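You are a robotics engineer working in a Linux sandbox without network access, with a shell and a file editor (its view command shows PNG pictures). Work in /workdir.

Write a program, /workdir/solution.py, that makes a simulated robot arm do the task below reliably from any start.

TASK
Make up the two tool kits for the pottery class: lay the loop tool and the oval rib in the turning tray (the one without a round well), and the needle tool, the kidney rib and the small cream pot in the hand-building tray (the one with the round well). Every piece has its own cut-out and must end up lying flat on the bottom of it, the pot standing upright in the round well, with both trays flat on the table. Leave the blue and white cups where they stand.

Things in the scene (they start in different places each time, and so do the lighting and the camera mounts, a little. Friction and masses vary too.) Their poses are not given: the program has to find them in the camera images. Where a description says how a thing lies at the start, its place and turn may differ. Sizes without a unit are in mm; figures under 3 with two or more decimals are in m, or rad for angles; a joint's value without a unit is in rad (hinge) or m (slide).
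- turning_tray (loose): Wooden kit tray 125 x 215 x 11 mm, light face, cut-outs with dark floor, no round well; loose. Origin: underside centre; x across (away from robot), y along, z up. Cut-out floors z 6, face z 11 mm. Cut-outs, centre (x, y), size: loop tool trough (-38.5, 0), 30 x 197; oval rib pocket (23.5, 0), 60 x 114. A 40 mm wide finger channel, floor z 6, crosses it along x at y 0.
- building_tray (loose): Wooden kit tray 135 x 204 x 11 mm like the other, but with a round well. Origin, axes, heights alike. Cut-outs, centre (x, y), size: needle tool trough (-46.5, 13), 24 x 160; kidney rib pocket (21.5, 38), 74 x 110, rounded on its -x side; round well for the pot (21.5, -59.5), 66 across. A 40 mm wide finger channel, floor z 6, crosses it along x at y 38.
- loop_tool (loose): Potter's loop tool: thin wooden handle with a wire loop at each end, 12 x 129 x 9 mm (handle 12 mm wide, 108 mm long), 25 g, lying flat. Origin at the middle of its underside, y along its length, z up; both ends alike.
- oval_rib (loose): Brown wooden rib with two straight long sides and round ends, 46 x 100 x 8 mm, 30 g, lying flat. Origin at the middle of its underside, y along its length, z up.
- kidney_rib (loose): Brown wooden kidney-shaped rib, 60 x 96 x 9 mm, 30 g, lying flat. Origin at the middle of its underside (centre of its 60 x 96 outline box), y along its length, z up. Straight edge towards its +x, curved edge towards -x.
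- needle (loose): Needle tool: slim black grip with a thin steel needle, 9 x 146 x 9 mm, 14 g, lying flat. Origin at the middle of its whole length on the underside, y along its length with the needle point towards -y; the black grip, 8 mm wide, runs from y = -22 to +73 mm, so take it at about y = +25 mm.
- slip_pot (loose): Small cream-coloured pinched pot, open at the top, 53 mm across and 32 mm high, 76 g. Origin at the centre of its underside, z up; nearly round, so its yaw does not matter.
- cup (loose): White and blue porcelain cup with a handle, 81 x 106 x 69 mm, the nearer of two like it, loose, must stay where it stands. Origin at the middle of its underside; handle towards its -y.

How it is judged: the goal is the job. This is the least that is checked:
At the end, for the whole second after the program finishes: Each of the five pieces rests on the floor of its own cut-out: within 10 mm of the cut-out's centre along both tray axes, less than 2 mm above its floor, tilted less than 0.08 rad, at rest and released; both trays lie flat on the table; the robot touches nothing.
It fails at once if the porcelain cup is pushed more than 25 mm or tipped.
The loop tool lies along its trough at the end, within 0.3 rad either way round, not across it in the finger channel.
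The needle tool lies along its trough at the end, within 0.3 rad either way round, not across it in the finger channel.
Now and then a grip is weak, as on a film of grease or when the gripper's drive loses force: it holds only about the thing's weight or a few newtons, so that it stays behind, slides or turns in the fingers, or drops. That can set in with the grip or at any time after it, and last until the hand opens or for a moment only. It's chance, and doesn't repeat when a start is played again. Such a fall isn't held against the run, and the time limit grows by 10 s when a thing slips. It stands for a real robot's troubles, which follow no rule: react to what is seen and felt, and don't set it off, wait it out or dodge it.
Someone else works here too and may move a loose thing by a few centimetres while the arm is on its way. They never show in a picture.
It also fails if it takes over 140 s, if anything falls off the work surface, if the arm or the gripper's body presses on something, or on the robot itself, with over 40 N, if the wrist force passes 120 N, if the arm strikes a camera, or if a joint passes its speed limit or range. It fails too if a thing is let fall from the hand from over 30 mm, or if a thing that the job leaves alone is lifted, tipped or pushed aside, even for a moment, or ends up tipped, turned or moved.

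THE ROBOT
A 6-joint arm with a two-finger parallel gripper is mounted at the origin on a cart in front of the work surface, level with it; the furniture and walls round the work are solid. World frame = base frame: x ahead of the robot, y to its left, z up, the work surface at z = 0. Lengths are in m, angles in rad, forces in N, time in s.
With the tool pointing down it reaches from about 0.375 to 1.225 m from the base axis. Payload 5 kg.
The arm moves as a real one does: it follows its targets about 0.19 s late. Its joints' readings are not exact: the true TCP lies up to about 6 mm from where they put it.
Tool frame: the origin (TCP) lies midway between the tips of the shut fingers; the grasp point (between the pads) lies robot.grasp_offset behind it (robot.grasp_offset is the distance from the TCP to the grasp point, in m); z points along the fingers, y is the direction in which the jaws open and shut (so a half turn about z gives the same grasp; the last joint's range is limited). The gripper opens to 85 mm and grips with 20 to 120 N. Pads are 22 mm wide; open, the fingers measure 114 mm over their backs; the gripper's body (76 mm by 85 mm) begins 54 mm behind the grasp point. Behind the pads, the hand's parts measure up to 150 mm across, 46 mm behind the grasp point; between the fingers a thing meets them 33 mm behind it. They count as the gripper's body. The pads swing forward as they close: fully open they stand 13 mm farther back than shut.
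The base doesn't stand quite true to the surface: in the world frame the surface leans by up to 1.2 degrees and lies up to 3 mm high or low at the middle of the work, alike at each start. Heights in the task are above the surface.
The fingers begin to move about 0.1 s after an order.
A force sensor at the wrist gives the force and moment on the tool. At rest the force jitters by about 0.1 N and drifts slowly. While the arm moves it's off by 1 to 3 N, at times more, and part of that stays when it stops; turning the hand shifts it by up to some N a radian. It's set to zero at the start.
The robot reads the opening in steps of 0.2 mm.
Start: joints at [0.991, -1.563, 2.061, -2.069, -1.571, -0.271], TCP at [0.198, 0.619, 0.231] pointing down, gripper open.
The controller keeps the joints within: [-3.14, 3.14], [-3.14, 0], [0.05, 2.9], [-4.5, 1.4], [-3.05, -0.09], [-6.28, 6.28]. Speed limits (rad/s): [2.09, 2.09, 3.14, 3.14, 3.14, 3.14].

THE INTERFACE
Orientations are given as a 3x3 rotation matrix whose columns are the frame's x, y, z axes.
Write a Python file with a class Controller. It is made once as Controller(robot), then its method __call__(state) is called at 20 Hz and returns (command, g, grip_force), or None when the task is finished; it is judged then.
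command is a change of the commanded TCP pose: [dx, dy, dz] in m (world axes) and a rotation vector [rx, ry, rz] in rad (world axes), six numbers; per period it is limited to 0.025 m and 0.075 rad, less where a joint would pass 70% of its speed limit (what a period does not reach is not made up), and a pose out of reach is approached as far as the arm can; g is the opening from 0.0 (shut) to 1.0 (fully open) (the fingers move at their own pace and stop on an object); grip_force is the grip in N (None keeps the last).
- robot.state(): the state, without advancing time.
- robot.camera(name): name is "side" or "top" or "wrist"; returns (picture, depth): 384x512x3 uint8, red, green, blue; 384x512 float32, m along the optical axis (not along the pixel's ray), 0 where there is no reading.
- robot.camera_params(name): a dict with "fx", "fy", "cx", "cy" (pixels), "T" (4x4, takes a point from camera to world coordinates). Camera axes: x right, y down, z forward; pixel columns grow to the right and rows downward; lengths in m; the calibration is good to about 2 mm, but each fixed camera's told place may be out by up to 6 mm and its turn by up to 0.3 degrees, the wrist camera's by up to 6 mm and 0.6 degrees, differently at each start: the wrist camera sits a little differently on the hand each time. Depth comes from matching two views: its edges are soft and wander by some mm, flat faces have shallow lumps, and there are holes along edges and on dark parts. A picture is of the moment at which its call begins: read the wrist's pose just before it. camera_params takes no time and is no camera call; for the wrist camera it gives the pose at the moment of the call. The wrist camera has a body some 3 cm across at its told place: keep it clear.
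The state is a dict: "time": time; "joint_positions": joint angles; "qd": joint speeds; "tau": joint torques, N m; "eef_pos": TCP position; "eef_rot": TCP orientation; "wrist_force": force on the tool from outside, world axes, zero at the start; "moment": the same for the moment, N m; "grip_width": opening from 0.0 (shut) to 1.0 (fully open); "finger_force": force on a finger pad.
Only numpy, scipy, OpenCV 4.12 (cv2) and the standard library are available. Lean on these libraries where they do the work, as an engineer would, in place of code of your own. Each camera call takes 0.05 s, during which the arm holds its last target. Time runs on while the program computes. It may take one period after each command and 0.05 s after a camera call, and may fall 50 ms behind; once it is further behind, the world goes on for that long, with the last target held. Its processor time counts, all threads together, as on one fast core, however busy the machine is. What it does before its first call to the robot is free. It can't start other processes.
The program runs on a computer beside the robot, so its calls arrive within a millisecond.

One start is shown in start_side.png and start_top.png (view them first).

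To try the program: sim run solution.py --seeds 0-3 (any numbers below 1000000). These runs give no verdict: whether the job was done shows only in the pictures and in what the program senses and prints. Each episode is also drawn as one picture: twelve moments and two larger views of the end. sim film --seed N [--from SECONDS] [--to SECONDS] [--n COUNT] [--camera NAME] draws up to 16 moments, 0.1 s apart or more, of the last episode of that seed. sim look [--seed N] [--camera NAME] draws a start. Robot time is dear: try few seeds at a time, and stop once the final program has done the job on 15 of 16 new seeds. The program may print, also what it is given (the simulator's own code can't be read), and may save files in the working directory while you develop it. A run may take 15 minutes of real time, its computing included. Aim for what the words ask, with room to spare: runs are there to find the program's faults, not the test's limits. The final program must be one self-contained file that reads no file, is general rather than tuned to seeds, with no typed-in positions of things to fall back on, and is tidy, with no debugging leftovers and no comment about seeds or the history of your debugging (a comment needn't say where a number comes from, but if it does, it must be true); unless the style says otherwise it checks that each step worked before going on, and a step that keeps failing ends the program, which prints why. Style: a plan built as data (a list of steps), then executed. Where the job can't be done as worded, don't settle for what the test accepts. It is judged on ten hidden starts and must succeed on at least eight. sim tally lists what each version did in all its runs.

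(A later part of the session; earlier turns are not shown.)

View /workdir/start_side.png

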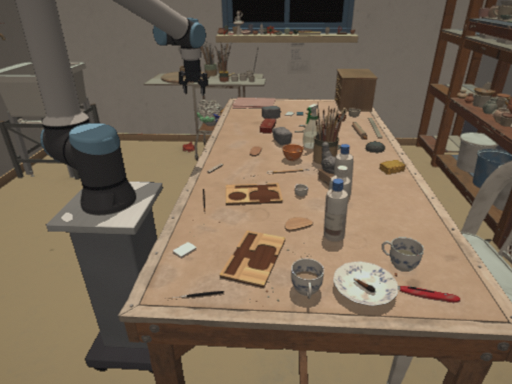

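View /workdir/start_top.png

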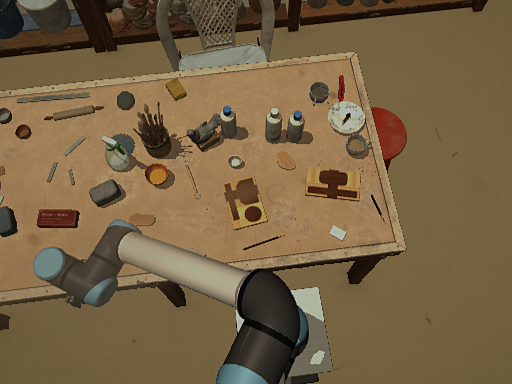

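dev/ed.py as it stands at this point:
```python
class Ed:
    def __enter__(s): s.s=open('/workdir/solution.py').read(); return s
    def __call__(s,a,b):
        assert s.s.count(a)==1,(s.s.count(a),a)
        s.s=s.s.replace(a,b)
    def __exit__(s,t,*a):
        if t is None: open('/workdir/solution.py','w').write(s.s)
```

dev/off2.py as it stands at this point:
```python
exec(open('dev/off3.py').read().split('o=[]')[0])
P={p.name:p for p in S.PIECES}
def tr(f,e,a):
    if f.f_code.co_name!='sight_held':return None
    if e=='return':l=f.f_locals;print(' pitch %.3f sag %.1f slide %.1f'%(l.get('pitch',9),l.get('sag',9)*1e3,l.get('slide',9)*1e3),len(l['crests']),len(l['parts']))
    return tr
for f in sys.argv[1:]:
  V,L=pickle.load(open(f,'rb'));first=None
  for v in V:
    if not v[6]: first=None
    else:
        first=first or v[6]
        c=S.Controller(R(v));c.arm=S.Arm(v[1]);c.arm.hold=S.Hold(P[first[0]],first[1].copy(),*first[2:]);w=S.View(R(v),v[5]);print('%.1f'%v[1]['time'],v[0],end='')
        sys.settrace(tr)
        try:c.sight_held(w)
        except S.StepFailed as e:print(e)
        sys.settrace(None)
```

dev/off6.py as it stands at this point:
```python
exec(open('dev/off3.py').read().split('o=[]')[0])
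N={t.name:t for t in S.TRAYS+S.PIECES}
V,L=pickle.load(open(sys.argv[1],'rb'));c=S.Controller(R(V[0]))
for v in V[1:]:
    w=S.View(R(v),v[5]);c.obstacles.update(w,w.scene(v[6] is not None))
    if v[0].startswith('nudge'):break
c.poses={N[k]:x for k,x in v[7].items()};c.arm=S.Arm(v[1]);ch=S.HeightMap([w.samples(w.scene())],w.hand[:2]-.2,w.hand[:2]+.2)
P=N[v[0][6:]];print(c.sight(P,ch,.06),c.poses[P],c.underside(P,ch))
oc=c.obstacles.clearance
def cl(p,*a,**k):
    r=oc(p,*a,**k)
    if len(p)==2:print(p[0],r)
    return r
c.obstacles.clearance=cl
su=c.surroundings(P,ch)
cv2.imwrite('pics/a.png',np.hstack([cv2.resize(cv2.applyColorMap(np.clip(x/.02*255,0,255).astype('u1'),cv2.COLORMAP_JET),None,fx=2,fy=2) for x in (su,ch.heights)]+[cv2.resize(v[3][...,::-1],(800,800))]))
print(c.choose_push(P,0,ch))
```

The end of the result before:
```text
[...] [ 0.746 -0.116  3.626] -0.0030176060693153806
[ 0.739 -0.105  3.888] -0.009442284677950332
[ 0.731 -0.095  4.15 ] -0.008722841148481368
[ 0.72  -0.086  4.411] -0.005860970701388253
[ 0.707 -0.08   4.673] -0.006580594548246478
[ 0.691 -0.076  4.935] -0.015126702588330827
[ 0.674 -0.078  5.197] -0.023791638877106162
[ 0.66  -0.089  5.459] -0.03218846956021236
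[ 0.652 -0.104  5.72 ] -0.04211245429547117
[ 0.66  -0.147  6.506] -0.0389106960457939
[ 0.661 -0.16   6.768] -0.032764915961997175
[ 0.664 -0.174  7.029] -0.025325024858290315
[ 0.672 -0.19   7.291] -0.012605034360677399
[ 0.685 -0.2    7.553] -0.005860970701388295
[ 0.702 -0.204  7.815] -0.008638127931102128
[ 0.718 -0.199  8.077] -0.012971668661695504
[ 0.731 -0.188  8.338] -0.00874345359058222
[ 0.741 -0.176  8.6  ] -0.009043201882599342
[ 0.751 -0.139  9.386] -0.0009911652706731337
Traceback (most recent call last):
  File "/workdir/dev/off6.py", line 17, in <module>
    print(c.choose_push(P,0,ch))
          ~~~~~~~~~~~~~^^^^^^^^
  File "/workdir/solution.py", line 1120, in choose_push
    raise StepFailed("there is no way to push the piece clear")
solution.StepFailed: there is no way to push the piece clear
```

```bash
cd /workdir/dev; python3 - <<'E'
from ed import Ed
with Ed() as r:
    r('''        top = np.sort(x[abs(height - sag - pitch * x) < (0.009 if piece.round else 0.004)])
''','''        on_top = abs(height - sag - pitch * x) < (0.009 if piece.round else 0.003)
        top = np.sort(x[on_top & (x > 0)])
        top = np.split(top, np.flatnonzero(np.diff(top) > 0.012) + 1)[0]   # up to the first gap
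''')
    r('''    boxes[:, 4] -= boxes[:, 1] * np.sin(lean)
''','''    boxes[:, 4] -= boxes[:, 1] * np.sin(lean)
    boxes[:, [1, 3]] *= np.cos(lean)
''')
    r('0.030, 0.45','0.030, 0.58')
    r('.min() * MM - PAD_HALF_WIDTH\n','.min() * MM - PAD_HALF_WIDTH * np.cos(NUDGE_LEAN)\n')
    r('(-0.005, NUDGE)','(-0.006, NUDGE)')
    r('''            if (highest < underside + 0.002 and np.hypot(*goal[:2]) > MIN_REACH
''','''            wrist = compose(end, (0.25 * np.sin(NUDGE_LEAN), 0, 0))
            if (highest < underside + 0.002 and np.hypot(*wrist[:2]) > MIN_REACH - 0.03
''')
E
cd ..;python3 dev/off2.py dev/data/run_* dev/old/* | sort -k3,3 -s | awk '{print $3,$(NF-2)}' | xargs;  python3 dev/off6.py dev/data/run_160770.pkl
```

```text
kidney 0.9 kidney 0.5 kidney 1.0 kidney 0.8 kidney 1.1 kidney 0.8 loop -1.2 loop -1.5 loop -0.5 loop -0.5 loop 0.0 loop -0.2 loop -0.1 loop -0.1 loop -0.2 loop -0.2 needle -0.3 needle -0.3 needle 0.0 needle -0.1 needle 0.8 needle 1.5 needle 0.6 needle -1.1 needle -0.8 needle -0.5 needle -0.8 needle -0.1 needle -0.2 needle -0.4 needle -0.1 oval 0.6 oval 0.7 oval 0.7 oval 0.8 oval 1.8 oval 2.0 oval 1.7 oval 1.5 oval 1.9 oval 1.8 pot 2.8 pot 2.8 pot 3.3 pot 3.2 pot 2.0 pot 2.1
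True [ 0.705 -0.137  3.364] 0.0
[ 0.749 -0.127  3.364] 0.007968116914162169
[ 0.745 -0.116  3.626] 0.00618687278921084
[ 0.739 -0.106  3.888] -0.004368606567308211
[ 0.731 -0.096  4.15 ] -0.007231220452324877
[ 0.72  -0.087  4.411] -0.004082216265031767
[ 0.707 -0.08   4.673] -0.00658059454824645
[ 0.691 -0.076  4.935] -0.014502354826685375
[ 0.674 -0.079  5.197] -0.029654396929488874
[ 0.66  -0.089  5.459] -0.04299192538756948
[ 0.653 -0.105  5.72 ] -0.05001054231374542
[ 0.66  -0.147  6.506] -0.04215449800600913
[ 0.662 -0.16   6.768] -0.04295392795037622
[ 0.665 -0.174  7.029] -0.03710670914925268
[ 0.672 -0.189  7.291] -0.02288589319568629
[ 0.685 -0.2    7.553] -0.007924595091364638
[ 0.702 -0.203  7.815] -0.008873168903420624
[ 0.718 -0.198  8.077] -0.010876119731576686
[ 0.731 -0.187  8.338] -0.0017644401799305903
[ 0.74  -0.176  8.6  ] 0.0016214211519202538
[ 0.75  -0.139  9.386] 0.001770193781277558
(array([ 0.745, -0.116,  3.626]), array([ 0.713, -0.133,  3.626]))
```

```bash
cd /workdir/dev; python3 - <<'E'
from ed import Ed
with Ed() as r:
    r('''                    and self.obstacles.clearance([start''','''                    and self.room(compose(end, (0.02, 0, 0)), 0.0, HOVER) > MIN_ROOM
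                    and self.obstacles.clearance([start''')
E
cd ..; mv dev/data/run_* dev/old/; cat solution.py dev/tail.py > dev/dbg.py; sim run dev/dbg.py --seeds 1,6,8,12 | cut -c1-170 | grep -v 'inspect.*off\|printed\|survey done'
```

```text
seed 1: ran (68.47 s, 4.22 s of it while the program computed)
  peaks (forces smoothed over 0.04 s; joint_speed as a share of its limit): {'wrist_N': 17.91, 'joint_speed': 0.55}
                contact at 0.2, aim -10.0
      13.9 s  touch_table done shift [ 2.4936  3.6312 -0.2147] 
      15.0 s     grip loop tool at [ 0.5151 -0.4257  1.9118] tips 1.8 open 34 under 0.0 clear 46
      18.1 s     held loop tool moved 0.0 pitch 0.00 th 1.8 w=10.0 F=41
      19.6 s     held loop tool moved 0.0 pitch 0.00 th 1.8 w=10.0 F=41
      22.1 s     check loop tool loop tool off [-0.1  1.1  0.4] rest [5.947 0.   ]
      24.1 s     grip oval rib at [0.6417 0.2639 2.8194] tips 1.8 open 66 under 0.0 clear 35
      27.0 s     held oval rib moved 0.0 pitch 0.00 th -0.6 w=43.6 F=41
      29.1 s     held oval rib moved 0.0 pitch 0.00 th -0.6 w=43.6 F=41
      31.6 s     check oval rib oval rib off [-0.7  0.5 -0. ] rest [5.986 0.001]
      33.3 s     grip needle tool at [ 0.6323 -0.3441  2.836 ] tips 1.8 open 30 under 0.0 clear 11
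      36.6 s     held needle tool moved 0.0 pitch 0.00 th 1.8 w=7.5 F=41
      40.0 s     held needle tool moved 0.0 pitch 0.00 th 1.8 w=7.5 F=41
      42.5 s     check needle tool needle tool off [ 0.  -0.1 -0. ] rest [5.605 0.011]
      44.0 s     grip kidney rib at [ 0.698   0.0852 -0.5135] tips 1.8 open 78 under 0.0 clear 39
      47.0 s     held kidney rib moved 0.0 pitch 0.00 th -3.4 w=57.2 F=43
      50.1 s     held kidney rib moved 0.0 pitch 0.00 th -3.4 w=57.2 F=43
      52.6 s     check kidney rib kidney rib off [-1.1 -0.9 -0.2] rest [6.483 0.004]
      55.2 s     grip pot at [0.5566 0.3548 3.108 ] tips 9.8 open 78 under 0.0 clear 45
      58.9 s     held pot moved 0.0 pitch 0.00 th 6.7 w=47.9 F=41
      60.6 s     held pot moved 0.0 pitch 0.00 th 6.7 w=47.9 F=41
      63.0 s     check pot pot off [-1.5  0.2  0. ] rest [5.202 0.042]
      67.2 s  both kits are made up
    /workdir/dev/data/run_165019.pkl
seed 6: ran (79.35 s, 4.35 s of it while the program computed)
  peaks (forces smoothed over 0.04 s; joint_speed as a share of its limit): {'wrist_N': 17.41, 'joint_speed': 0.49}
                contact at -3.7, aim -10.0
      15.6 s  touch_table done shift [ 0.2057 -2.395   3.7482] 
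      16.6 s     grip loop tool at [0.5946 0.1236 1.3975] tips 1.8 open 34 under 0.0 clear 100
      19.7 s     held loop tool moved 0.0 pitch 0.00 th 1.8 w=10.0 F=41
      21.0 s     held loop tool moved 0.0 pitch 0.00 th 1.8 w=10.0 F=41
      23.5 s     check loop tool loop tool off [ 0.2 -0.1  0.4] rest [6.043 0.   ]
      25.8 s     grip oval rib at [ 0.5393 -0.4368  0.0589] tips 1.8 open 66 under 0.0 clear 45
      28.6 s     held oval rib moved 0.0 pitch 0.00 th -0.6 w=43.6 F=41
      31.5 s     held oval rib moved 0.0 pitch 0.00 th -0.6 w=43.6 F=41
      34.0 s     check oval rib oval rib off [-0.7  0.7  0.5] rest [5.924 0.002]
      35.4 s     grip needle tool at [0.5238 0.3629 0.942 ] tips 1.8 open 30 under 0.0 clear 73
      38.6 s     held needle tool moved 0.0 pitch 0.00 th 1.8 w=7.5 F=41
      41.1 s     held needle tool moved 0.0 pitch 0.00 th 1.8 w=7.5 F=41
      43.6 s     check needle tool needle tool off [ 0.3 -0.2 -0.4] rest [5.56 0.01]
      45.1 s  pick kidney rib: there is no room for the hand
      45.9 s     push [ 0.7449 -0.1159  3.6266] [ 0.713  -0.1327  3.6266] from [ 0.7045 -0.1372  3.3648]
      55.9 s     grip kidney rib at [ 0.6769 -0.1518 -1.3488] tips 1.8 open 78 under 0.0 clear 10
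      58.8 s     held kidney rib moved 0.0 pitch 0.00 th -3.4 w=57.2 F=43
      62.2 s     held kidney rib moved 0.0 pitch 0.00 th -3.4 w=57.2 F=43
      64.7 s     check kidney rib kidney rib off [-1.  -0.5  0.3] rest [6.399 0.002]
      65.8 s     grip pot at [ 0.5963 -0.1221  1.7516] tips 9.8 open 78 under 0.0 clear 100
      69.4 s     held pot moved 0.0 pitch 0.00 th 6.7 w=52.2 F=42
      71.0 s     held pot moved 0.0 pitch 0.00 th 6.7 w=52.2 F=42
      73.4 s     check pot pot off [-2.7  1.9  0. ] rest [5.268 0.077]
      78.0 s  both kits are made up
    /workdir/dev/data/run_165139.pkl
seed 8: ran (68.0 s, 4.2 s of it while the program computed)
  peaks (forces smoothed over 0.04 s; joint_speed as a share of its limit): {'wrist_N': 15.6, 'joint_speed': 0.66}; upsets: ['loop_tool was moved 16 mm at 10.5 s']
                contact at -0.6, aim -10.0
      15.5 s  touch_table done shift [1.6656 1.8656 0.6419] 
      17.6 s     grip loop tool at [0.4693 0.38   0.869 ] tips 1.8 open 34 under 0.0 clear 100
      20.7 s     held loop tool moved 0.0 pitch 0.00 th 1.8 w=10.0 F=41
      22.2 s     held loop tool moved 0.0 pitch 0.00 th 1.8 w=10.0 F=41
      24.7 s     check loop tool loop tool off [ 0.6 -1.  -0.1] rest [5.929 0.   ]
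      26.5 s     grip oval rib at [0.5847 0.2617 2.5113] tips 1.8 open 66 under 0.0 clear 59
      29.5 s     held oval rib moved 0.0 pitch 0.00 th -0.6 w=43.8 F=41
      31.2 s     held oval rib moved 0.0 pitch 0.00 th -0.6 w=43.8 F=41
      33.7 s     check oval rib oval rib off [-0.1  1.1  0.5] rest [5.966 0.002]
      35.7 s     grip needle tool at [ 0.4871 -0.3099  2.6485] tips 1.8 open 30 under 0.0 clear 100
      38.9 s     held needle tool moved 0.0 pitch 0.00 th 1.8 w=7.5 F=40
      40.0 s     held needle tool moved 0.0 pitch 0.00 th 1.8 w=7.5 F=40
      42.5 s     check needle tool needle tool off [0.5 0.6 0.6] rest [5.678 0.01 ]
      44.1 s     grip kidney rib at [ 0.7058 -0.021   2.2503] tips 1.8 open 78 under 0.0 clear 26
      47.1 s     held kidney rib moved 0.0 pitch 0.00 th -3.4 w=57.2 F=43
      49.8 s     held kidney rib moved 0.0 pitch 0.00 th -3.4 w=57.2 F=43
      52.3 s     check kidney rib kidney rib off [-1.2 -2.  -0. ] rest [6.42  0.004]
      53.8 s     grip pot at [ 0.6494 -0.2929 -0.2875] tips 9.8 open 78 under 0.0 clear 37
      57.4 s     held pot moved 0.0 pitch 0.00 th 6.7 w=52.6 F=42
      60.2 s     held pot moved 0.0 pitch 0.00 th 6.7 w=52.6 F=42
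      62.6 s     check pot pot off [-0.1 -3.1  0. ] rest [4.944 0.061]
      66.7 s  both kits are made up
    /workdir/dev/data/run_165101.pkl
seed 12: ran (67.22 s, 3.97 s of it while the program computed)
  peaks (forces smoothed over 0.04 s; joint_speed as a share of its limit): {'wrist_N': 13.37, 'joint_speed': 0.53}
                contact at -2.4, aim -10.0
      14.4 s  touch_table done shift [-1.9795  0.1545  2.4315] 
      16.2 s     grip loop tool at [ 0.5855 -0.3948  2.6759] tips 1.8 open 34 under 0.0 clear 25
      19.4 s     held loop tool moved 0.0 pitch 0.00 th 1.8 w=10.0 F=41
      21.8 s     held loop tool moved 0.0 pitch 0.00 th 1.8 w=10.0 F=41
      24.3 s     check loop tool loop tool off [ 0.5 -0.4  0. ] rest [5.946 0.002]
      25.7 s     grip oval rib at [ 0.6456 -0.0891  4.4106] tips 1.8 open 66 under 0.0 clear 53
      28.6 s     held oval rib moved 0.0 pitch 0.00 th -0.6 w=43.6 F=41
      30.2 s     held oval rib moved 0.0 pitch 0.00 th -0.6 w=43.6 F=41
      32.7 s     check oval rib oval rib off [-0.2 -1.5  0.2] rest [5.971 0.002]
      35.0 s     grip needle tool at [0.5258 0.307  2.9281] tips 1.8 open 30 under 0.0 clear 89
      38.2 s     held needle tool moved 0.0 pitch 0.00 th 1.8 w=7.5 F=40
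      39.5 s     held needle tool moved 0.0 pitch 0.00 th 1.8 w=7.5 F=40
      42.0 s     check needle tool needle tool off [-0.1 -0.   0.4] rest [5.519 0.013]
      43.8 s     grip kidney rib at [ 0.6863 -0.2089  4.1308] tips 1.8 open 78 under 0.0 clear 23
      46.7 s     held kidney rib moved 0.0 pitch 0.00 th -3.4 w=57.2 F=43
      49.0 s     held kidney rib moved 0.0 pitch 0.00 th -3.4 w=57.2 F=43
      51.5 s     check kidney rib kidney rib off [-1.3 -0.7 -0.3] rest [6.46  0.003]
      53.0 s     grip pot at [0.4346 0.4247 3.2788] tips 9.8 open 78 under 0.0 clear 100
      56.6 s     held pot moved 0.0 pitch 0.00 th 6.7 w=48.1 F=41
      58.6 s     held pot moved 0.0 pitch 0.00 th 6.7 w=48.1 F=41
      61.0 s     check pot pot off [-0.6  2.1  0. ] rest [5.408 0.106]
      65.9 s  both kits are made up
    /workdir/dev/data/run_165037.pkl
seed 1 drawn, picture: /workdir/pics/film_27_1.png
seed 6 drawn, picture: /workdir/pics/film_27_6.png
seed 8 drawn, picture: /workdir/pics/film_27_8.png
seed 12 drawn, picture: /workdir/pics/film_27_12.png
4 run
```

```bash
cd /workdir; sim film --seed 6 --from 46 --to 56 --n 12 --camera wrist; cat solution.py
```

View /workdir/pics/film_27_6.png

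```text
picture: /workdir/pics/part_1_6.png
"""Make up the two pottery tool kits: five pieces, each into its own cut-out.

Everything is found in the wrist camera's depth pictures. A picture is turned into a
map of heights above the table, and the outlines of the trays and pieces are fitted to
that map. The job itself is the list PLAN, which Controller executes step by step.

Lengths are in m and angles in rad, except that outlines and templates are in mm.
A pose on the table is (x, y, yaw). A hand pose is (x, y, height, yaw), with the height
of the TCP above the table and the yaw of the tool's x axis, on which the camera sits.
"""
from collections import Counter, deque
from contextlib import suppress
from dataclasses import dataclass

import cv2
import numpy as np
from scipy.ndimage import distance_transform_edt, map_coordinates
from scipy.optimize import least_squares
from scipy.spatial.transform import Rotation
from scipy.stats import siegelslopes

cv2.setNumThreads(1)

MM = 0.001
PERIOD = 0.05
MAX_OPENING = 0.085
PAD_HALF_WIDTH = 0.011
GRIP_FORCE, WEAK_GRIP = 40.0, 20.0
GRIP_SHIFTS = (0, -0.007, 0.007, -0.015, 0.015, -0.025, 0.025)
MIN_ROOM = 0.003          # between the hand and anything tall
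NUDGE, NUDGE_LEAN = 0.030, 0.58
SQUEEZE = 0.009           # the fingers are sent this far inside a piece's width
TIP_GAP = 0.0018          # fingertips above the surface while gripping
RELEASE_PLAY = 0.010      # the fingers open by this much to let go
LIFT = 0.036              # a piece's underside above the table while it is looked at
RELEASE_GAP = 0.0006      # piece above the floor when it is let go
CARRY_GAP = 0.020         # hand and piece above whatever they pass over
HOVER = 0.075             # TCP height for a close look
WIDE_HOVER = 0.20         # TCP height for a wide look
SPEED, CARRY_SPEED, DESCENT_SPEED = 0.42, 0.30, 0.16
FEEL_SPEED, TOUCH_SPEED = 0.014, 0.004
TURN_SPEED = 1.35
MIN_REACH = 0.40
YAW_LIMIT = 4.6           # keeps the last joint within its range
CONTACT_FORCE, BUMP_FORCE = 6.0, 25.0
MAX_FAILURES = 5
# Routes, the plainest first: (sideways bulge, how far the turning lags behind the travel).
ROUTES = [(0, 0), (0, 1), (0, -1), (0.07, 0), (-0.07, 0), (0.14, 0), (-0.14, 0)]

ZONE_LOW, ZONE_HIGH = np.array([0.28, -0.56]), np.array([0.92, 0.72])   # strip surveyed
SURVEY_X, SURVEY_YS, SURVEY_HEIGHT = 0.56, (0.47, 0.23, -0.01, -0.25, -0.49), 0.33
FLOOR, FACE = 0.006, 0.011
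BLACK = 105               # brightness, out of 255, below which a part counts as black


class StepFailed(Exception):
    """A step's check did not pass. remedy lists steps to run before it is tried again."""

    def __init__(self, reason, remedy=()):
        super().__init__(reason)
        self.remedy = list(remedy)


# ---------------------------------------------------------------- plane geometry

def wrap(angle, period=2 * np.pi):
    return (angle + period / 2) % period - period / 2


def turn(angle):
    c, s = np.cos(angle), np.sin(angle)
    return np.array([[c, -s], [s, c]])


def compose(a, b):
    return np.r_[a[:2] + turn(a[2]) @ np.asarray(b[:2]), a[2] + b[2]]


def invert(a):
    return np.r_[-turn(-a[2]) @ np.asarray(a[:2]), -a[2]]


def planar(hand):
    return np.array([hand[0], hand[1], hand[3]])


def hand_at(pose, height):
    return np.array([pose[0], pose[1], height, pose[2]])


def disc(radius):
    return cv2.getStructuringElement(cv2.MORPH_ELLIPSE, (2 * radius + 1,) * 2)


# ---------------------------------------------------------------- the things

HALF = 140
GRID_X, GRID_Y = np.meshgrid(np.arange(-HALF, HALF + 1.0), np.arange(-HALF, HALF + 1.0))


def box(x, y, width, length, radius=0):
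    """Mask of a rectangle with rounded corners."""
    dx = np.maximum(abs(GRID_X - x) - width / 2 + radius, 0)
    dy = np.maximum(abs(GRID_Y - y) - length / 2 + radius, 0)
    return np.hypot(dx, dy) <= radius


def mirrored(half_outline):
    """Mask of a polygon that is symmetric about the x axis."""
    points = np.array(half_outline)
    points = np.vstack([points, points[::-1] * [1, -1]]) + HALF
    return cv2.fillPoly(np.zeros(GRID_X.shape, np.uint8), [points.astype(np.int32)], 1) > 0


def band(mask, near, far):
    """The cells outside a mask whose distance from it lies between near and far."""
    distance = distance_transform_edt(~mask)
    return (distance > near) & (distance <= far)


class Template:
    """Regions (channel, sign, mask) in which a thing makes the evidence +1 or -1."""

    def __init__(self, regions, edges, cell, angles, min_cover):
        self.cell, self.angles, self.min_cover = cell, angles, min_cover
        self.regions = [(c, sign, self._points(mask)[::2]) for c, sign, mask in regions]
        self.edges = []
        for channel, mask in edges:
            rim = band(mask, 0, 4) | band(~mask, 0, 4)
            ideal = cv2.GaussianBlur(np.where(mask, 1.0, -1.0), (0, 0), 1.2)
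            stride = 1 + rim.sum() // 1500
            self.edges.append((channel, self._points(rim)[::stride], ideal[rim][::stride]))
        weights = np.zeros(GRID_X.shape + (1 + max(r[0] for r in regions),), np.float32)
        for channel, sign, mask in regions:
            weights[mask, channel] += sign / mask.sum() / sum(r[1] == sign for r in regions)
        self.reach = int(max(np.hypot(*p.T).max() for _, _, p in self.regions)) // cell + 1
        weights = cv2.blur(weights, (cell | 1, cell | 1))
        self.turned = []
        for angle in angles:
            linear = turn(angle) / cell
            warp = np.c_[linear, self.reach - linear @ [HALF, HALF]]
            self.turned.append(cv2.warpAffine(weights, warp, (2 * self.reach + 1,) * 2))

    @staticmethod
    def _points(mask):
        return np.c_[GRID_X[mask], GRID_Y[mask]]


class Tray:
    def __init__(self, name, width, length, cut_outs):
        self.name = name
        self.outline = box(0, 0, width, length)
        face = self.outline & ~cut_outs
        self.relief = np.where(face, FACE, FLOOR * self.outline).astype(np.float32)
        regions = [(0, 1, face & ~band(~face, 0, 2)),
                   (0, -1, self.outline & band(face, 2, 12)),
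                   (1, 1, band(~self.outline, 2, 12)),
                   (1, -1, band(self.outline, 2, 10))]
        self.template = Template(regions, [(0, face), (1, self.outline)], 4,
                                 np.radians(np.arange(0, 360, 4)), min_cover=0.2)


def flat_template(outline, centre_y, symmetry):
    """A flat piece fills its outline and leaves both sides and both ends free."""
    y = GRID_Y - centre_y
    end = abs(y[outline]).max()
    core, around = outline & ~band(~outline, 0, 2), band(outline, 3, 9)
    beyond = band(outline, 3, 13) & (abs(GRID_X - GRID_X[outline & (abs(y) > end - 2)].mean()) < 3.5)
    regions = [(0, -1, beyond & (y < 0)), (0, -1, beyond & (y > 0))]
    for third in (y < -end / 2, abs(y) <= end / 2, y > end / 2):
        regions += [(0, 1, core & third),
                    (0, -1, around & third & (GRID_X < 0)), (0, -1, around & third & (GRID_X > 0))]
    return Template(regions, [(0, outline)], 2, np.arange(0, symmetry, np.radians(4)), 0.3)


def rim_template(radius):
    """A pot shows a ring that is free inside and outside."""
    r = np.hypot(GRID_X, GRID_Y)
    ring = abs(r - radius) <= 3
    regions = [(0, 1, ring), (0, -1, r < radius - 10), (0, -1, abs(r - radius - 18) <= 3)]
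    return Template(regions, [(0, ring)], 2, np.zeros(1), 0.4)


@dataclass(eq=False)
class Piece:
    name: str
    tray: Tray
    seat: tuple           # centre of its cut-out in the tray
    outline: np.ndarray
    width: float          # between the pads
    height: float
    opening: float        # of the fingers before gripping
    symmetry: float       # turn after which its outline repeats; 0 for a round piece
    max_shift: float      # how far along it the grip may be moved
    overhang: float = 0.005   # how far its ends may reach beyond the outline
    grip_y: float = 0.0
    black: bool = False   # a black grip, centred on grip_y, with bright steel towards -y

    def __post_init__(self):
        self.round = self.symmetry == 0
        self.rise = 0.019 if self.round else 0.005   # height at which its outline is taken
        self.widen = 2 if self.round else 0          # its rim is thin and not quite a circle
        self.crest = 0.028 if self.round else 0.009   # its height as the depth camera shows it
        self.relief = (self.outline * self.height).astype(np.float32)
        self.body = np.c_[GRID_X[self.outline], GRID_Y[self.outline]]
        self.ends = self.body[:, 1].min() * MM, self.body[:, 1].max() * MM
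        self.template = (rim_template(24) if self.round else
                         flat_template(self.outline, np.mean(self.ends) / MM, self.symmetry))


TURNING = Tray("turning tray", 125, 215,
               box(-38.5, 0, 30, 197) | box(23.5, 0, 60, 114, 19) | box(0, 0, 140, 40))
BUILDING = Tray("hand-building tray", 135, 204,
                box(-46.5, 13, 24, 160) | box(21.5, -59.5, 66, 66, 33) | box(0, 38, 140, 40)
                | box(21.5, 38, 74, 110) & box(41.5, 38, 114, 110, 42))
TRAYS = (TURNING, BUILDING)

KIDNEY_OUTLINE = mirrored([(30, 25), (28, 36), (24, 44), (15, 48), (8, 47), (-4, 42),
                           (-16, 33), (-23, 22), (-28, 12), (-30, 2)])
LOOP = Piece("loop tool", TURNING, (-0.0385, 0), box(0, 0, 9, 132),
             0.012, 0.009, 0.034, np.pi, 0.025, overhang=0.028)
OVAL = Piece("oval rib", TURNING, (0.0235, 0), box(0, 0, 46, 100, 22),
             0.046, 0.008, 0.066, np.pi, 0.015)
NEEDLE = Piece("needle tool", BUILDING, (-0.0465, 0.013), box(0, 20, 8, 106),
               0.008, 0.009, 0.030, 2 * np.pi, 0.025, overhang=0.04, grip_y=0.025, black=True)
KIDNEY = Piece("kidney rib", BUILDING, (0.0215, 0.038), KIDNEY_OUTLINE,
               0.060, 0.009, 0.078, 2 * np.pi, 0.007)
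POT = Piece("pot", BUILDING, (0.0215, -0.0595), box(0, 0, 53, 53, 26.5),
            0.050, 0.032, 0.078, 0.0, 0.0)
PIECES = (LOOP, OVAL, NEEDLE, KIDNEY, POT)


def fetch(piece):
    return [("pick", piece), ("place", piece), ("check", piece)]


PLAN = [("survey", None),
        ("touch_table", None),
        *fetch(LOOP), *fetch(OVAL), *fetch(NEEDLE), *fetch(KIDNEY), *fetch(POT),
        ("inspect", None),
        ("withdraw", None)]


# ---------------------------------------------------------------- seeing

class View:
    """One wrist picture as points in the tool frame and as heights above the table."""

    def __init__(self, robot, camera_shift):
        state, params = robot.state(), robot.camera_params("wrist")
        picture, depth = robot.camera("wrist")
        tcp, axes, mount = state["eef_pos"], state["eef_rot"], np.asarray(params["T"])
        v, u = np.indices(depth.shape, dtype=np.float32)
        in_camera = np.dstack([(u - params["cx"]) / params["fx"] * depth,
                               (v - params["cy"]) / params["fy"] * depth, depth])
        self.camera = mount[:3, 3] + axes @ camera_shift
        self.points = cv2.transform(in_camera, np.c_[mount[:3, :3], self.camera])
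        self.in_tool = cv2.transform(self.points, np.c_[axes.T, -axes.T @ tcp])
        self.hand = np.r_[tcp[:2], np.arctan2(axes[1, 0], axes[0, 0])]
        self.depth, self.valid = depth, depth > 0
        self.brightness = picture.max(axis=2).astype(np.float32)
        self.plane = self._fit_table()
        self.heights = self.points[..., 2] - self.points[..., :2] @ self.plane[:2] - self.plane[2]

    def _fit_table(self):
        """Slope from all level faces, height from the lowest large one: z = plane @ (x, y, 1)."""
        points = self.points[::4, ::4].astype(float)
        near = self.valid[::4, ::4] & (abs(points[..., 2]) < 0.03)
        steps = np.vstack([(points[8:] - points[:-8])[near[8:] & near[:-8]],
                           (points[:, 8:] - points[:, :-8])[near[:, 8:] & near[:, :-8]]])
        if len(steps) < 1000:
            raise StepFailed("the table is not in view")
        slope = np.zeros(2)
        for tolerance in (0.003, 0.002, 0.002):
            level = steps[abs(steps[:, 2] - steps[:, :2] @ slope) < tolerance]
            slope = np.linalg.lstsq(level[:, :2], level[:, 2], rcond=None)[0]
        points = points[near]
        counts, edges = np.histogram(points[:, 2] - points[:, :2] @ slope, np.arange(-70, 70) * MM)
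        counts = np.convolve(counts, np.ones(3), "same")
        first = np.argmax(counts > 0.25 * counts.max())
        plane = np.r_[slope, edges[first + np.argmax(counts[first:first + 4])] + MM / 2]
        basis = np.c_[points[:, :2], np.ones(len(points))]
        for tolerance in (0.0025, 0.002, 0.0015):
            table = abs(points[:, 2] - basis @ plane) < tolerance
            plane = np.linalg.lstsq(basis[table], points[table, 2], rcond=None)[0]
        return plane

    def scene(self, holding=False):
        """The pixels that are clear of the hand, of what it holds and of their soft edges."""
        x, y, z = np.moveaxis(self.in_tool, 2, 0)
        reach, below = (0.12, 0.012) if holding else (0.045, 0.006)
        hand = self.valid & (abs(x) < reach) & (abs(y) < 0.085) & (z < below)
        return self.valid & (cv2.dilate(hand.astype(np.uint8), disc(5)) == 0)

    def samples(self, pixels):
        """(xy, height, brightness, weight), weighted in favour of what is seen from above."""
        points = self.points[pixels]
        rays = (points - self.camera) ** 2
        steepness = rays[:, 2] / rays.sum(axis=1)
        return points[:, :2], self.heights[pixels], self.brightness[pixels], steepness ** 12 + 1e-6

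    def profile(self):
        """(x, height above the TCP) of the points in the plane midway between the fingers."""
        x, _, z = self.in_tool[self.valid & (abs(self.in_tool[..., 1]) < 0.0015)].T
        return x, -z


class HeightMap:
    """Heights and brightness on a 1 mm grid; columns run along x and rows along y."""

    def __init__(self, samples, low, high):
        self.origin = np.asarray(low, float)
        cols, rows = self.size = tuple(np.round((high - self.origin) / MM).astype(int).tolist())
        xy, heights, brightness, weight = (np.concatenate(part) for part in zip(*samples))
        col, row = np.round((xy - self.origin) / MM).astype(int).T
        inside = (col >= 0) & (col < cols) & (row >= 0) & (row < rows)
        index = (row * cols + col)[inside]

        def spread(values):
            sums = np.bincount(index, values[inside], rows * cols).reshape(rows, cols)
            return cv2.GaussianBlur(sums.astype(np.float32), (5, 5), 0.7)

        total = spread(weight) + 1e-12
        self.known = spread(np.ones(len(weight))) > 0.04
        self.heights = spread(weight * heights) / total
        self.brightness = spread(weight * brightness) / total
        self.found = {}     # for each thing looked for in this map, whether it was seen

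    def read(self, image, pose, points_mm, order=1):
        """An image of this map at points given in the frame of pose."""
        cells = points_mm @ turn(pose[2]).T + (pose[:2] - self.origin) / MM
< truncated lines 333-912 >
...   """Correct the camera's told place sideways from where it sees the shut pads."""
        view = View(self.robot, np.zeros(3))
        x, y, z = view.in_tool[view.valid].T
        near = (abs(x - PAD_HALF_WIDTH) < 0.02) & (abs(y) < 0.025) & (z < -0.012) & (z > -0.028)
        if self.arm.width > 0.002 or near.sum() < 200:
            raise StepFailed("the shut fingers are not in view")
        middle = np.percentile(y[near], [5, 95]).mean()
        front = np.median(x[near & (abs(y - middle) < 0.004)])
        self.camera_shift[:2] = PAD_HALF_WIDTH - front, -middle

    def look(self, check_hold=True):
        """Map the table under the hand, and measure how a held piece lies in the fingers."""
        arm = self.arm
        yield from arm.settle()
        view = View(self.robot, self.camera_shift)
        arm.refer_to(view)
        if arm.hold and check_hold:
            self.sight_held(view)
        pixels = view.scene(holding=arm.hold is not None)
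        self.obstacles.update(view, pixels)
        return HeightMap([view.samples(pixels)], view.hand[:2] - 0.2, view.hand[:2] + 0.2)

    def sight_held(self, view):
        """The pads fix a piece but for sliding and pitching, which its profile shows."""
        hold, piece = self.arm.hold, self.arm.hold.piece
        if self.arm.dropped:
            raise StepFailed("the piece slipped out of the fingers")
        rear, front = hold.ends()
        x, height = view.profile()
        height += hold.tcp_height - piece.crest
        near = (x > rear - 0.03) & (x < front + 0.03) & (abs(height) < 0.010 + 0.25 * abs(x))
        x, height = x[near], height[near]
        if piece.round:
            parts = [x < -0.008, x > 0.008]     # the two sides of the rim
        else:
            parts = [abs(x - at) < 0.002 for at in np.arange(rear + 0.008, front - 0.008, 0.004)]
        crests = np.array([(x[p][np.argmax(height[p])], np.percentile(height[p], 90))
                           for p in parts if p.sum() >= 3])
        if len(crests) < max(2, len(parts) / 3):
            raise StepFailed("the piece has turned or slid in the fingers")
        pitch, sag = siegelslopes(crests[:, 1], crests[:, 0])
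        on_top = abs(height - sag - pitch * x) < (0.009 if piece.round else 0.003)
        top = np.sort(x[on_top & (x > 0)])
        top = np.split(top, np.flatnonzero(np.diff(top) > 0.012) + 1)[0]   # up to the first gap
        if abs(pitch) > 0.3 or abs(sag) > (0.008 if piece.round else 0.005) or len(top) < 10:
            raise StepFailed("the piece has turned or slid in the fingers")
        slide = top[-3] - front
        if abs(slide) > (0.006 if piece.round else 0.0035):
            hold.pose[0] += slide
        if not piece.round:
            hold.pitch = pitch if abs(pitch) > 0.03 else 0.0
            hold.tcp_height -= sag if abs(sag) > 0.0015 else 0.0

    def refresh_tray(self, tray, chart, **window):
        pose = chart.find_tray(tray, self.poses[tray], **window)
        if pose is not None:
            self.poses[tray] = pose
        return pose is not None

    def sight(self, piece, chart, radius):
        """Look for a piece near its last place, on or beside the trays. True if it is seen."""
        for tray in TRAYS:
            near = np.linalg.norm(self.poses[tray][:2] - self.poses[piece][:2]) < 0.14 + radius
            if near and tray not in chart.found:
                chart.found[tray] = self.refresh_tray(tray, chart)
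        pose = chart.find_piece(piece, self.support(chart, piece), self.poses[piece], radius)
        if pose is not None:
            self.poses[piece] = pose
        chart.found[piece] = pose is not None
        return chart.found[piece]

    def hover_over(self, piece):
        """Bring the hand over a piece, searching more widely if it has gone. Returns the map."""
        arm = self.arm
        for _ in range(4):
            arm.opening = piece.opening
            yield from self.travel(self.lookout(piece), HOVER)
            chart = yield from self.look()
            if self.sight(piece, chart, 0.06):
                if self.is_over(self.lookout(piece)):
                    return chart
                continue
            yield from arm.move_to_height(WIDE_HOVER)
            chart = yield from self.look()
            if not self.sight(piece, chart, 0.18):
                yield from self.survey()
        raise StepFailed("the piece cannot be made out from close by")

    def support(self, chart, piece):
        """The heights of the trays, and of the other pieces already in them."""
        support = np.zeros_like(chart.heights)
        for tray in TRAYS:
            support = np.maximum(support, chart.draw(tray.relief, self.poses[tray]))
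        for other, pose in self.seated.items():
            if other is not piece:
                support += chart.draw(other.relief, compose(self.poses[other.tray], pose))
        return support

    def surroundings(self, piece, chart):
        """The heights of everything round a piece that is bigger than a crumb."""
        support = self.support(chart, piece)
        own = cv2.dilate(chart.draw(piece.relief, self.poses[piece]), disc(7 + 4 * piece.round)) > 0
        others = chart.known & ~own & (chart.heights > support + 0.0055)
        return np.maximum(support, cv2.erode(chart.heights * others, disc(1)))

    def underside(self, piece, chart):
        height = chart.rest_of(piece, self.poses[piece])[0]
        return height if height > 0.003 else 0.0

    def seat_pose(self, piece):
        return compose(self.poses[piece.tray], (*piece.seat, 0))

    def fault(self, piece, chart):
        """Why the piece is not properly in its cut-out; if it is, None, and it counts as seated."""
        self.seated.pop(piece, None)
        if not chart.found[piece]:
            return "it is not to be seen in its cut-out"
        pose = self.poses[piece]
        x, y, yaw = compose(invert(self.seat_pose(piece)), pose)
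        if max(abs(x), abs(y)) > 0.007:
            return f"it lies ({x / MM:.0f}, {y / MM:.0f}) mm off the centre of its cut-out"
        if not piece.round and abs(wrap(yaw, np.pi)) > 0.2:
            return "it lies askew"
        underside, tilt = chart.rest_of(piece, pose)
        max_gap, max_tilt = (0.003, 0.2) if piece.round else (0.0018, 0.04)   # the rim is uneven
        if underside > FLOOR + max_gap or tilt > max_tilt:
            return "it does not lie flat on the floor of its cut-out"
        self.seated[piece] = compose(invert(self.poses[piece.tray]), pose)
        return None

    # ------------------------------------------------------------ choosing and moving

    def room(self, hand, width, height=0.0):
        """The gap between the hand and the nearest tall thing that is not between its fingers."""
        return self.obstacles.clearance([hand], height, hand_shape(width), spare=hand[:2])

    def crowding(self, hand, width):
        """A cost that grows as the hand, down at the table, comes near something tall."""
        return 200 * max(0.025 - self.room(hand, width), 0)

    def best_set_down(self, piece, held_pose, from_yaw):
        """(cost, hand pose) for laying a held piece in its cut-out with little turning."""
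        seat = self.seat_pose(piece)
        if piece.round:     # the camera must face the middle of the tray
            turns = np.pi / 2 + held_pose[2] + np.array([-0.6, -0.3, 0, 0.3, 0.6, 0.9])
        else:
            turns = np.arange(0, 2 * np.pi - 0.1, piece.symmetry)
        hands = [compose(compose(seat, (0, 0, t)), invert(held_pose)) for t in turns]
        costs = [abs(wrap(h[2] - from_yaw)) + self.crowding(h, piece.width) for h in hands]
        hand = hands[np.argmin(costs)]
        return min(costs), np.r_[hand[:2], self.arm.nearest_yaw(hand[2])]

    def best_grasp(self, piece, pose):
        """The hand pose for taking a piece, with room for the hand and little turning."""
        arm = self.arm
        turns = (arm.yaw - pose[2] + np.arange(12) * np.pi / 6 if piece.round
                 else (-np.pi / 2, np.pi / 2))
        options = []
        for t in turns:
            grip = np.array([0, piece.grip_y, t])
            hand = compose(pose, grip)
            hand[2] = arm.nearest_yaw(hand[2])
            cost = (abs(hand[2] - arm.yaw) + self.crowding(hand, piece.opening)
                    + 0.5 * self.best_set_down(piece, invert(grip), hand[2])[0])
            options.append((cost, hand))
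        return min(options, key=lambda option: option[0])[1]

    def lookout(self, piece):
        """The hand pose nearest to the grasp at which the hovering hand has ample room."""
        grasp = self.best_grasp(piece, self.poses[piece])
        hands = [grasp] + [grasp + (reach * np.cos(a), reach * np.sin(a), 0)
                           for reach in (0.012, 0.025, 0.04) for a in np.arange(8) * np.pi / 4]
        return max(hands, key=lambda hand: min(self.room(hand, piece.opening, HOVER), 0.012))

    def choose_grip(self, piece, pose, underside, chart, surroundings):
        """(hand pose, fingertip height, opening) with the pads far down the piece, or None."""
        centred, lowest = self.best_grasp(piece, pose), underside + (0.008 if piece.round else 0.0)
        options = []
        for shift in (s for s in GRIP_SHIFTS if abs(s) <= piece.max_shift):
            for opening in (piece.opening, piece.width + 0.007):
                hand = compose(centred, (shift, 0, 0))
                floor = max(chart.under_fingers(surroundings, hand, piece.width, opening), lowest)
                bite = underside + piece.height - floor - TIP_GAP
                if bite > 0.002 and self.room(hand, opening) > MIN_ROOM:
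                    cost = floor + 0.08 * abs(shift) + 0.001 * (opening < piece.opening)
                    options.append((cost, (hand, floor + TIP_GAP, opening)))
        return min(options, key=lambda option: option[0])[1] if options else None

    def choose_push(self, piece, underside, chart):
        """The fingertips' first and last pose in the free push that best opens up a piece."""
        pose, surroundings = self.poses[piece], self.surroundings(piece, chart)
        middle = compose(pose, (0, np.mean(piece.ends), 0))
        body = piece.body - (0, np.mean(piece.ends) / MM)
        tips = np.mgrid[-13:14, -9:10].reshape(2, -1).T
        shape = hand_shape(0.0, NUDGE_LEAN)
        options = []
        for angle in np.arange(24) * np.pi / 12:
            along, across = (body @ turn(angle)).T
            back = along[abs(across) < 8].min() * MM - PAD_HALF_WIDTH * np.cos(NUDGE_LEAN)
            start, end = (compose(compose(middle, (0, 0, angle)), (back + d, 0, 0))
                          for d in (-0.006, NUDGE))
            move = np.r_[turn(start[2])[:, 0] * NUDGE, 0]
            highest = max(chart.read(surroundings, start, tips, 0).max(),
                          *(chart.read(surroundings, middle + share * move, body[::5], 0).max()
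                            for share in (0.5, 1.0)))
            goal = pose + move
            wrist = compose(end, (0.25 * np.sin(NUDGE_LEAN), 0, 0))
            if (highest < underside + 0.002 and np.hypot(*wrist[:2]) > MIN_REACH - 0.03
                    and self.room(compose(end, (0.02, 0, 0)), 0.0, HOVER) > MIN_ROOM
                    and self.obstacles.clearance([start, end], 0.008, shape, pose[:2]) > MIN_ROOM):
                free = self.choose_grip(piece, goal, underside, chart, surroundings) is not None
                room = self.room(self.best_grasp(piece, goal), piece.opening)
                options.append((free + min(room, 0.03) + 0.1 * back, start, end))
        if not options:
            raise StepFailed("there is no way to push the piece clear")
        return max(options, key=lambda option: option[0])[1:]

    def is_over(self, hand):
        pose = self.arm.pose
        return np.linalg.norm(hand[:2] - pose[:2]) < 0.012 and abs(hand[2] - pose[3]) < 0.2

    def travel(self, goal, height):
        """Go to a height over goal by the route that passes lowest over what stands on the table."""
        arm = self.arm
        start, goal = planar(arm.pose), np.r_[goal[:2], arm.nearest_yaw(goal[2])]
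        shape = arm.hold.shape() if arm.hold else hand_shape(max(arm.width, arm.opening))
        change = goal - start
        s = np.linspace(0, 1, 3 + int(np.hypot(*change[:2]) / 0.03 + abs(change[2]) / 0.25))
        sideways = np.array([-change[1], change[0]]) / (np.hypot(*change[:2]) + 1e-6)
        best = None
        for bulge, lag in ROUTES:
            detour = 0.15 * abs(bulge) + 0.01 * abs(lag)
            if best and best[0] <= max(height, arm.pose[2] * (not arm.hold)) + detour:
                break
            xy = start[:2] + np.outer(s, change[:2]) + np.outer(4 * s * (1 - s) * bulge, sideways)
            if bulge and (np.hypot(*xy.T).min() < MIN_REACH or xy[:, 0].min() < ZONE_LOW[0] + 0.05):
                continue
            poses = np.c_[xy, start[2] + change[2] * (s - lag * s * (1 - s))]
            passing = self.obstacles.passing_height(poses, shape)
            if best is None or passing + detour < best[0]:
                best = passing + detour, passing, poses
        _, passing, poses = best
        speed = CARRY_SPEED if arm.hold else SPEED
        if arm.pose[2] < passing - 0.004:
            yield from arm.move_to_height(passing, speed)
        heights = np.linspace(arm.pose[2], max(height, passing), len(poses))
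        if max(*abs(change), abs(heights[-1] - heights[0]), abs(arm.tilt)) > 0.0005:
            yield from arm.follow(np.c_[poses[:, :2], heights, poses[:, 2]], speed, tilt=0.0)
        if passing > height + 0.004:
            yield from arm.move_to_height(height, DESCENT_SPEED)

    def set_down(self, hand, floor, chart, support, unsure=0.007):
        """Level the held piece, lower it to floor, the last stretch by feel, and let go.

        The fingertips stay above whatever they would meet on opening.
        """
        arm, hold = self.arm, self.arm.hold
        under_tips = chart.under_fingers(support, hand, hold.width, hold.width + RELEASE_PLAY)
        lowest = under_tips + TIP_GAP - pad_setback(hold.width) + PAD_HALF_WIDTH * abs(hold.pitch)
        height = max(floor + hold.tcp_height + RELEASE_GAP, lowest - 0.0005)
        yield from arm.move(hand_at(hand, height + unsure + 0.009), DESCENT_SPEED,
                            tilt=-np.arctan(hold.pitch))
        yield from arm.move_to_height(height + unsure, DESCENT_SPEED)
        yield from arm.feel_down(height)
        self.poses[hold.piece] = compose(hand, hold.pose)
        yield from self.release()

    def release(self):
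        arm = self.arm
        hold, arm.hold = arm.hold, None
        yield from arm.set_fingers(hold.width + RELEASE_PLAY)
        if arm.state["finger_force"] > CONTACT_FORCE:   # the fingers' backs have met a wall
            yield from arm.set_fingers((hold.width + arm.width) / 2)
```

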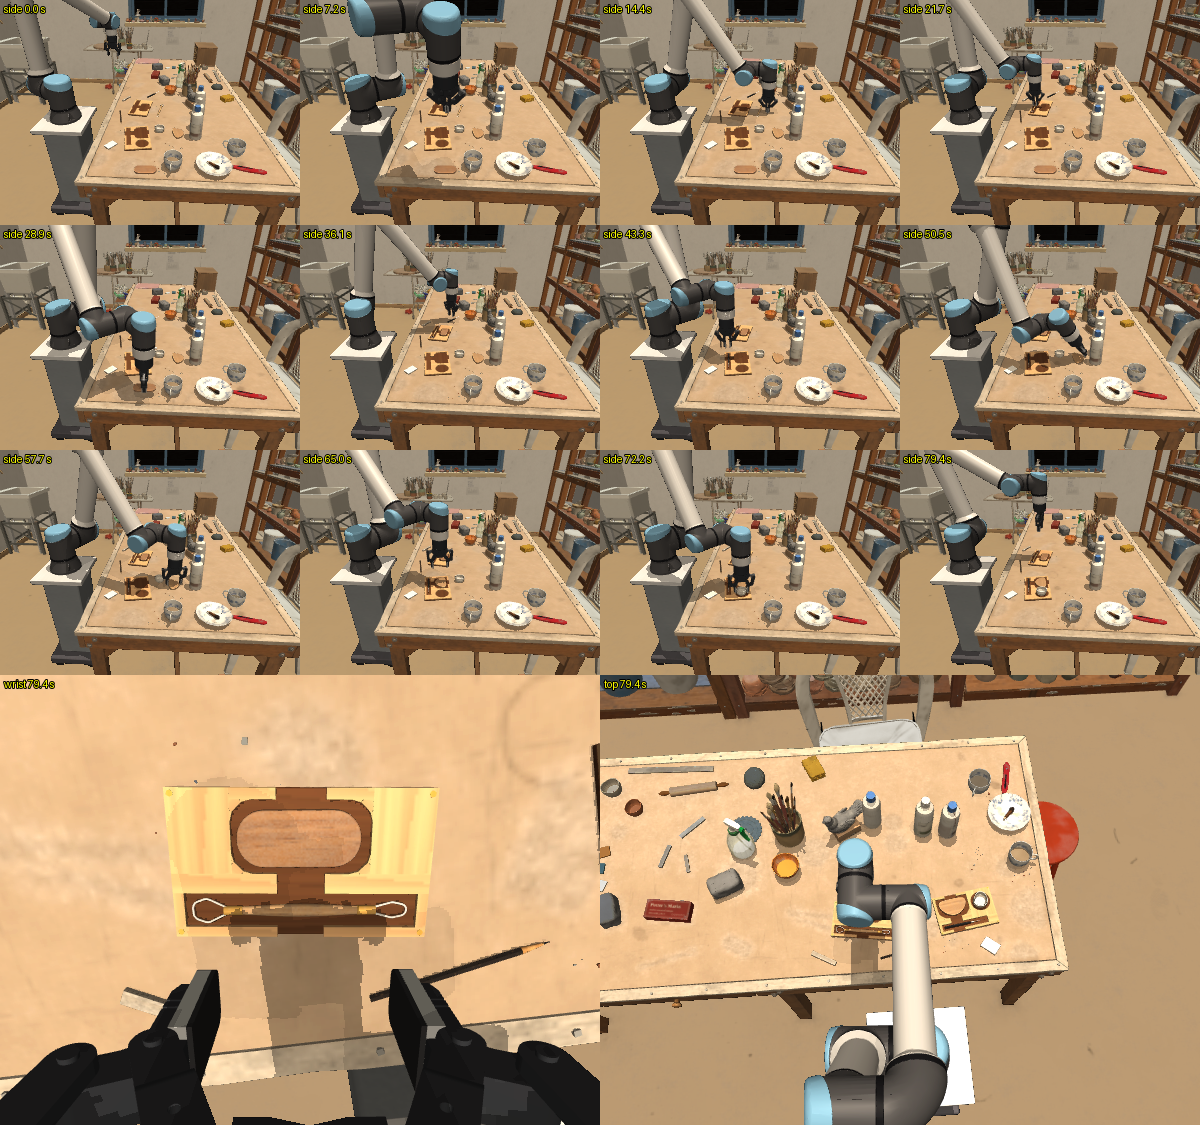

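```bash
cd /workdir/dev; python3 - <<'E'
from ed import Ed
with Ed() as r:
    r('''        yield from arm.move_to_height(arm.pose[2] + LIFT, 0.10)
''','''        if piece.round:
            self.obstacles.forget(pose[:2], 0.042)
        yield from arm.move_to_height(arm.pose[2] + LIFT, 0.10)
''')
E
cat > drop.py <<'E'
LIFT = 0.027; CARRY_GAP = 0.012
_C2 = Controller
class Controller(_C2):
    def __init__(s, robot):
        super().__init__(robot)
        s.rng = np.random.default_rng(int(abs(robot.camera_params('top')['T'][0, 3]) * 1e6)); s.left = 0
        s.when = {PIECES[i]: s.rng.uniform(0.015, 0.13) for i in s.rng.choice(5, 4, replace=False)}
    def __call__(s, st):
        out = super().__call__(st); h = s.arm.hold
        if out is None: return out
        if h and h.piece in s.when and s.tag[:5] == 'place' and s.arm.pose[2] - h.tcp_height < 0.029:
            if np.linalg.norm(st['eef_pos'][:2] - s.seat_pose(h.piece)[:2]) < s.when[h.piece]:
                s.say('INJECT drop %s %.0f mm before' % (h.piece.name, 1e3 * s.when.pop(h.piece))); s.left = 4; s.w = h.width + 0.006
        if s.left: s.left -= 1; return out[0], s.w / MAX_OPENING, out[2]
        return out
E
cd ..; mv dev/data/run_* dev/old/; cat solution.py dev/tail.py dev/drop.py > dev/dbg.py; sim run dev/dbg.py --seeds 20-23 | cut -c1-150 | grep -v 'inspect.*off \[\|printed\|survey done\|moved 0.0 pitch 0.00\|tips 1.8 open.*under 0.0'
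```

```text
seed 20: ran (79.94 s, 4.79 s of it while the program computed)
  peaks (forces smoothed over 0.04 s; joint_speed as a share of its limit): {'wrist_N': 15.09, 'joint_speed': 0.52}; upsets: ['loop_tool was moved 26 
                contact at -0.7, aim -10.0
      14.0 s  touch_table done shift [-0.0101 -0.7261  0.6539] 
      19.6 s  INJECT drop loop tool 111 mm before
      20.3 s  place loop tool: the piece slipped out of the fingers
      22.0 s     grip loop tool at [ 0.4805 -0.3122  1.6391] tips 12.8 open 34 under 9.5 clear 30
      24.8 s     held loop tool moved 0.0 pitch -0.06 th 3.3 w=10.0 F=41
      25.8 s     held loop tool moved 0.0 pitch -0.06 th 3.3 w=10.0 F=41
      28.2 s     check loop tool loop tool off [-0.1  0.2  0.4] rest [6.056 0.001]
      34.9 s  INJECT drop oval rib 40 mm before
      35.2 s  place oval rib: the piece has turned or slid in the fingers
      42.6 s  INJECT drop needle tool 62 mm before
      43.0 s  place needle tool: the piece slipped out of the fingers
      44.9 s     grip needle tool at [ 0.5323  0.1277 -1.1553] tips 12.8 open 30 under 10.7 clear 30
      51.2 s     check needle tool needle tool off [ 0.7 -2.  -0.3] rest [5.677 0.008]
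      60.5 s     check kidney rib kidney rib off [-1.2 -0.1 -0.4] rest [6.521 0.002]
      61.6 s     grip pot at [0.5278 0.3165 1.6751] tips 9.8 open 78 under 0.0 clear 57
      66.2 s  INJECT drop pot 68 mm before
      66.7 s  place pot: the piece slipped out of the fingers
      67.5 s     grip pot at [0.6031 0.0937 1.6774] tips 15.0 open 78 under 5.2 clear 46
      73.9 s     check pot pot off [0.7 3.  0. ] rest [5.006 0.077]
      78.6 s  both kits are made up
    /workdir/dev/data/run_166558.pkl
seed 21: ran (67.15 s, 4.35 s of it while the program computed)
  peaks (forces smoothed over 0.04 s; joint_speed as a share of its limit): {'wrist_N': 26.39, 'joint_speed': 0.58}
                contact at -0.6, aim -10.0
      14.0 s  touch_table done shift [-2.0059 -0.2676  0.597 ] 
      21.1 s  INJECT drop loop tool 31 mm before
      21.5 s  place loop tool: the piece slipped out of the fingers
      27.4 s  INJECT drop oval rib 50 mm before
      27.9 s  place oval rib: the piece slipped out of the fingers
      36.0 s  INJECT drop needle tool 52 mm before
      36.5 s  place needle tool: the piece slipped out of the fingers
      38.1 s     grip needle tool at [ 0.6481 -0.1038 -4.194 ] tips 8.3 open 30 under 6.5 clear 42
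      44.0 s     check needle tool needle tool off [-1.  -0.2 -1.1] rest [5.648 0.01 ]
      53.4 s     check kidney rib kidney rib off [-1.1  0.9  0.2] rest [6.424 0.004]
      54.8 s     grip pot at [ 0.7041 -0.0182 -1.5759] tips 9.8 open 78 under 0.0 clear 19
      59.3 s  INJECT drop pot 30 mm before
      59.6 s  place pot: the piece has turned or slid in the fingers
                contact at 32.1, aim 13.3
      65.8 s  both kits are made up
    /workdir/dev/data/run_166430.pkl
seed 22: ran (81.41 s, 5.01 s of it while the program computed)
  peaks (forces smoothed over 0.04 s; joint_speed as a share of its limit): {'wrist_N': 17.45, 'joint_speed': 0.53}
                contact at 2.9, aim -10.0
      14.2 s  touch_table done shift [ 2.393  -1.0347 -2.8853] 
      19.9 s  INJECT drop loop tool 111 mm before
      20.6 s  place loop tool: the piece slipped out of the fingers
      22.2 s     grip loop tool at [ 0.5136 -0.1363  1.3898] tips 12.8 open 34 under 8.0 clear 31
      25.0 s     held loop tool moved 0.0 pitch 0.04 th 4.8 w=9.8 F=40
      25.7 s     held loop tool moved 0.0 pitch 0.04 th 4.8 w=9.8 F=40
      28.1 s     check loop tool loop tool off [ 0.3 -0.1  0.4] rest [5.977 0.002]
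      35.7 s     check oval rib oval rib off [-0.8  0.1 -0.4] rest [5.951 0.002]
      41.8 s  INJECT drop needle tool 78 mm before
      42.2 s  place needle tool: the piece slipped out of the fingers
      44.4 s     grip needle tool at [0.5324 0.0108 2.6134] tips 12.8 open 30 under 10.5 clear 30
      51.0 s     check needle tool needle tool off [ 0.2 -0.1  0.4] rest [5.463 0.013]
      59.2 s  INJECT drop kidney rib 57 mm before
      59.5 s  place kidney rib: the piece has turned or slid in the fingers
      62.3 s     grip pot at [0.5039 0.441  0.1336] tips 9.8 open 78 under 0.0 clear 96
      67.6 s  INJECT drop pot 73 mm before
      68.2 s  place pot: the piece slipped out of the fingers
      69.7 s     grip pot at [ 0.5633  0.0768 -2.1124] tips 15.2 open 78 under 5.4 clear 100
      76.1 s     check pot pot off [-0.6 -0.5  0. ] rest [5.343 0.12 ]
      80.1 s  both kits are made up
    /workdir/dev/data/run_166642.pkl
seed 23: ran (44.54 s, 3.04 s of it while the program computed)
  peaks (forces smoothed over 0.04 s; joint_speed as a share of its limit): {'wrist_N': 17.15, 'joint_speed': 0.48}; upsets: ['loop_tool was moved 27 
                contact at -4.2, aim -10.0
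      14.8 s  touch_table done shift [ 1.1867 -0.7511  4.214 ] 
      20.0 s  pick loop tool: the grip has gone weak
      29.2 s  INJECT drop loop tool 102 mm before
      29.6 s  place loop tool: the piece has turned or slid in the fingers
      35.8 s  INJECT drop oval rib 98 mm before
      36.1 s  place oval rib: the piece slipped out of the fingers
      38.2 s     grip oval rib at [0.5174 0.165  1.8813] tips 12.8 open 66 under 6.8 clear 26
      40.5 s  pick oval rib: poor grip: 37 mm wide, 0 N
      41.5 s  pick oval rib: there is no room for the hand
      42.5 s  nudge oval rib: there is no way to push the piece clear
      42.9 s  pick oval rib: there is no room for the hand
      43.2 s  giving up: 'pick oval rib' keeps failing (there is no room for the hand)
    /workdir/dev/data/run_166183.pkl
seed 20 drawn, picture: /workdir/pics/film_31_20.png
seed 21 drawn, picture: /workdir/pics/film_31_21.png
seed 22 drawn, picture: /workdir/pics/film_31_22.png
seed 23 drawn, picture: /workdir/pics/film_31_23.png
4 run
```

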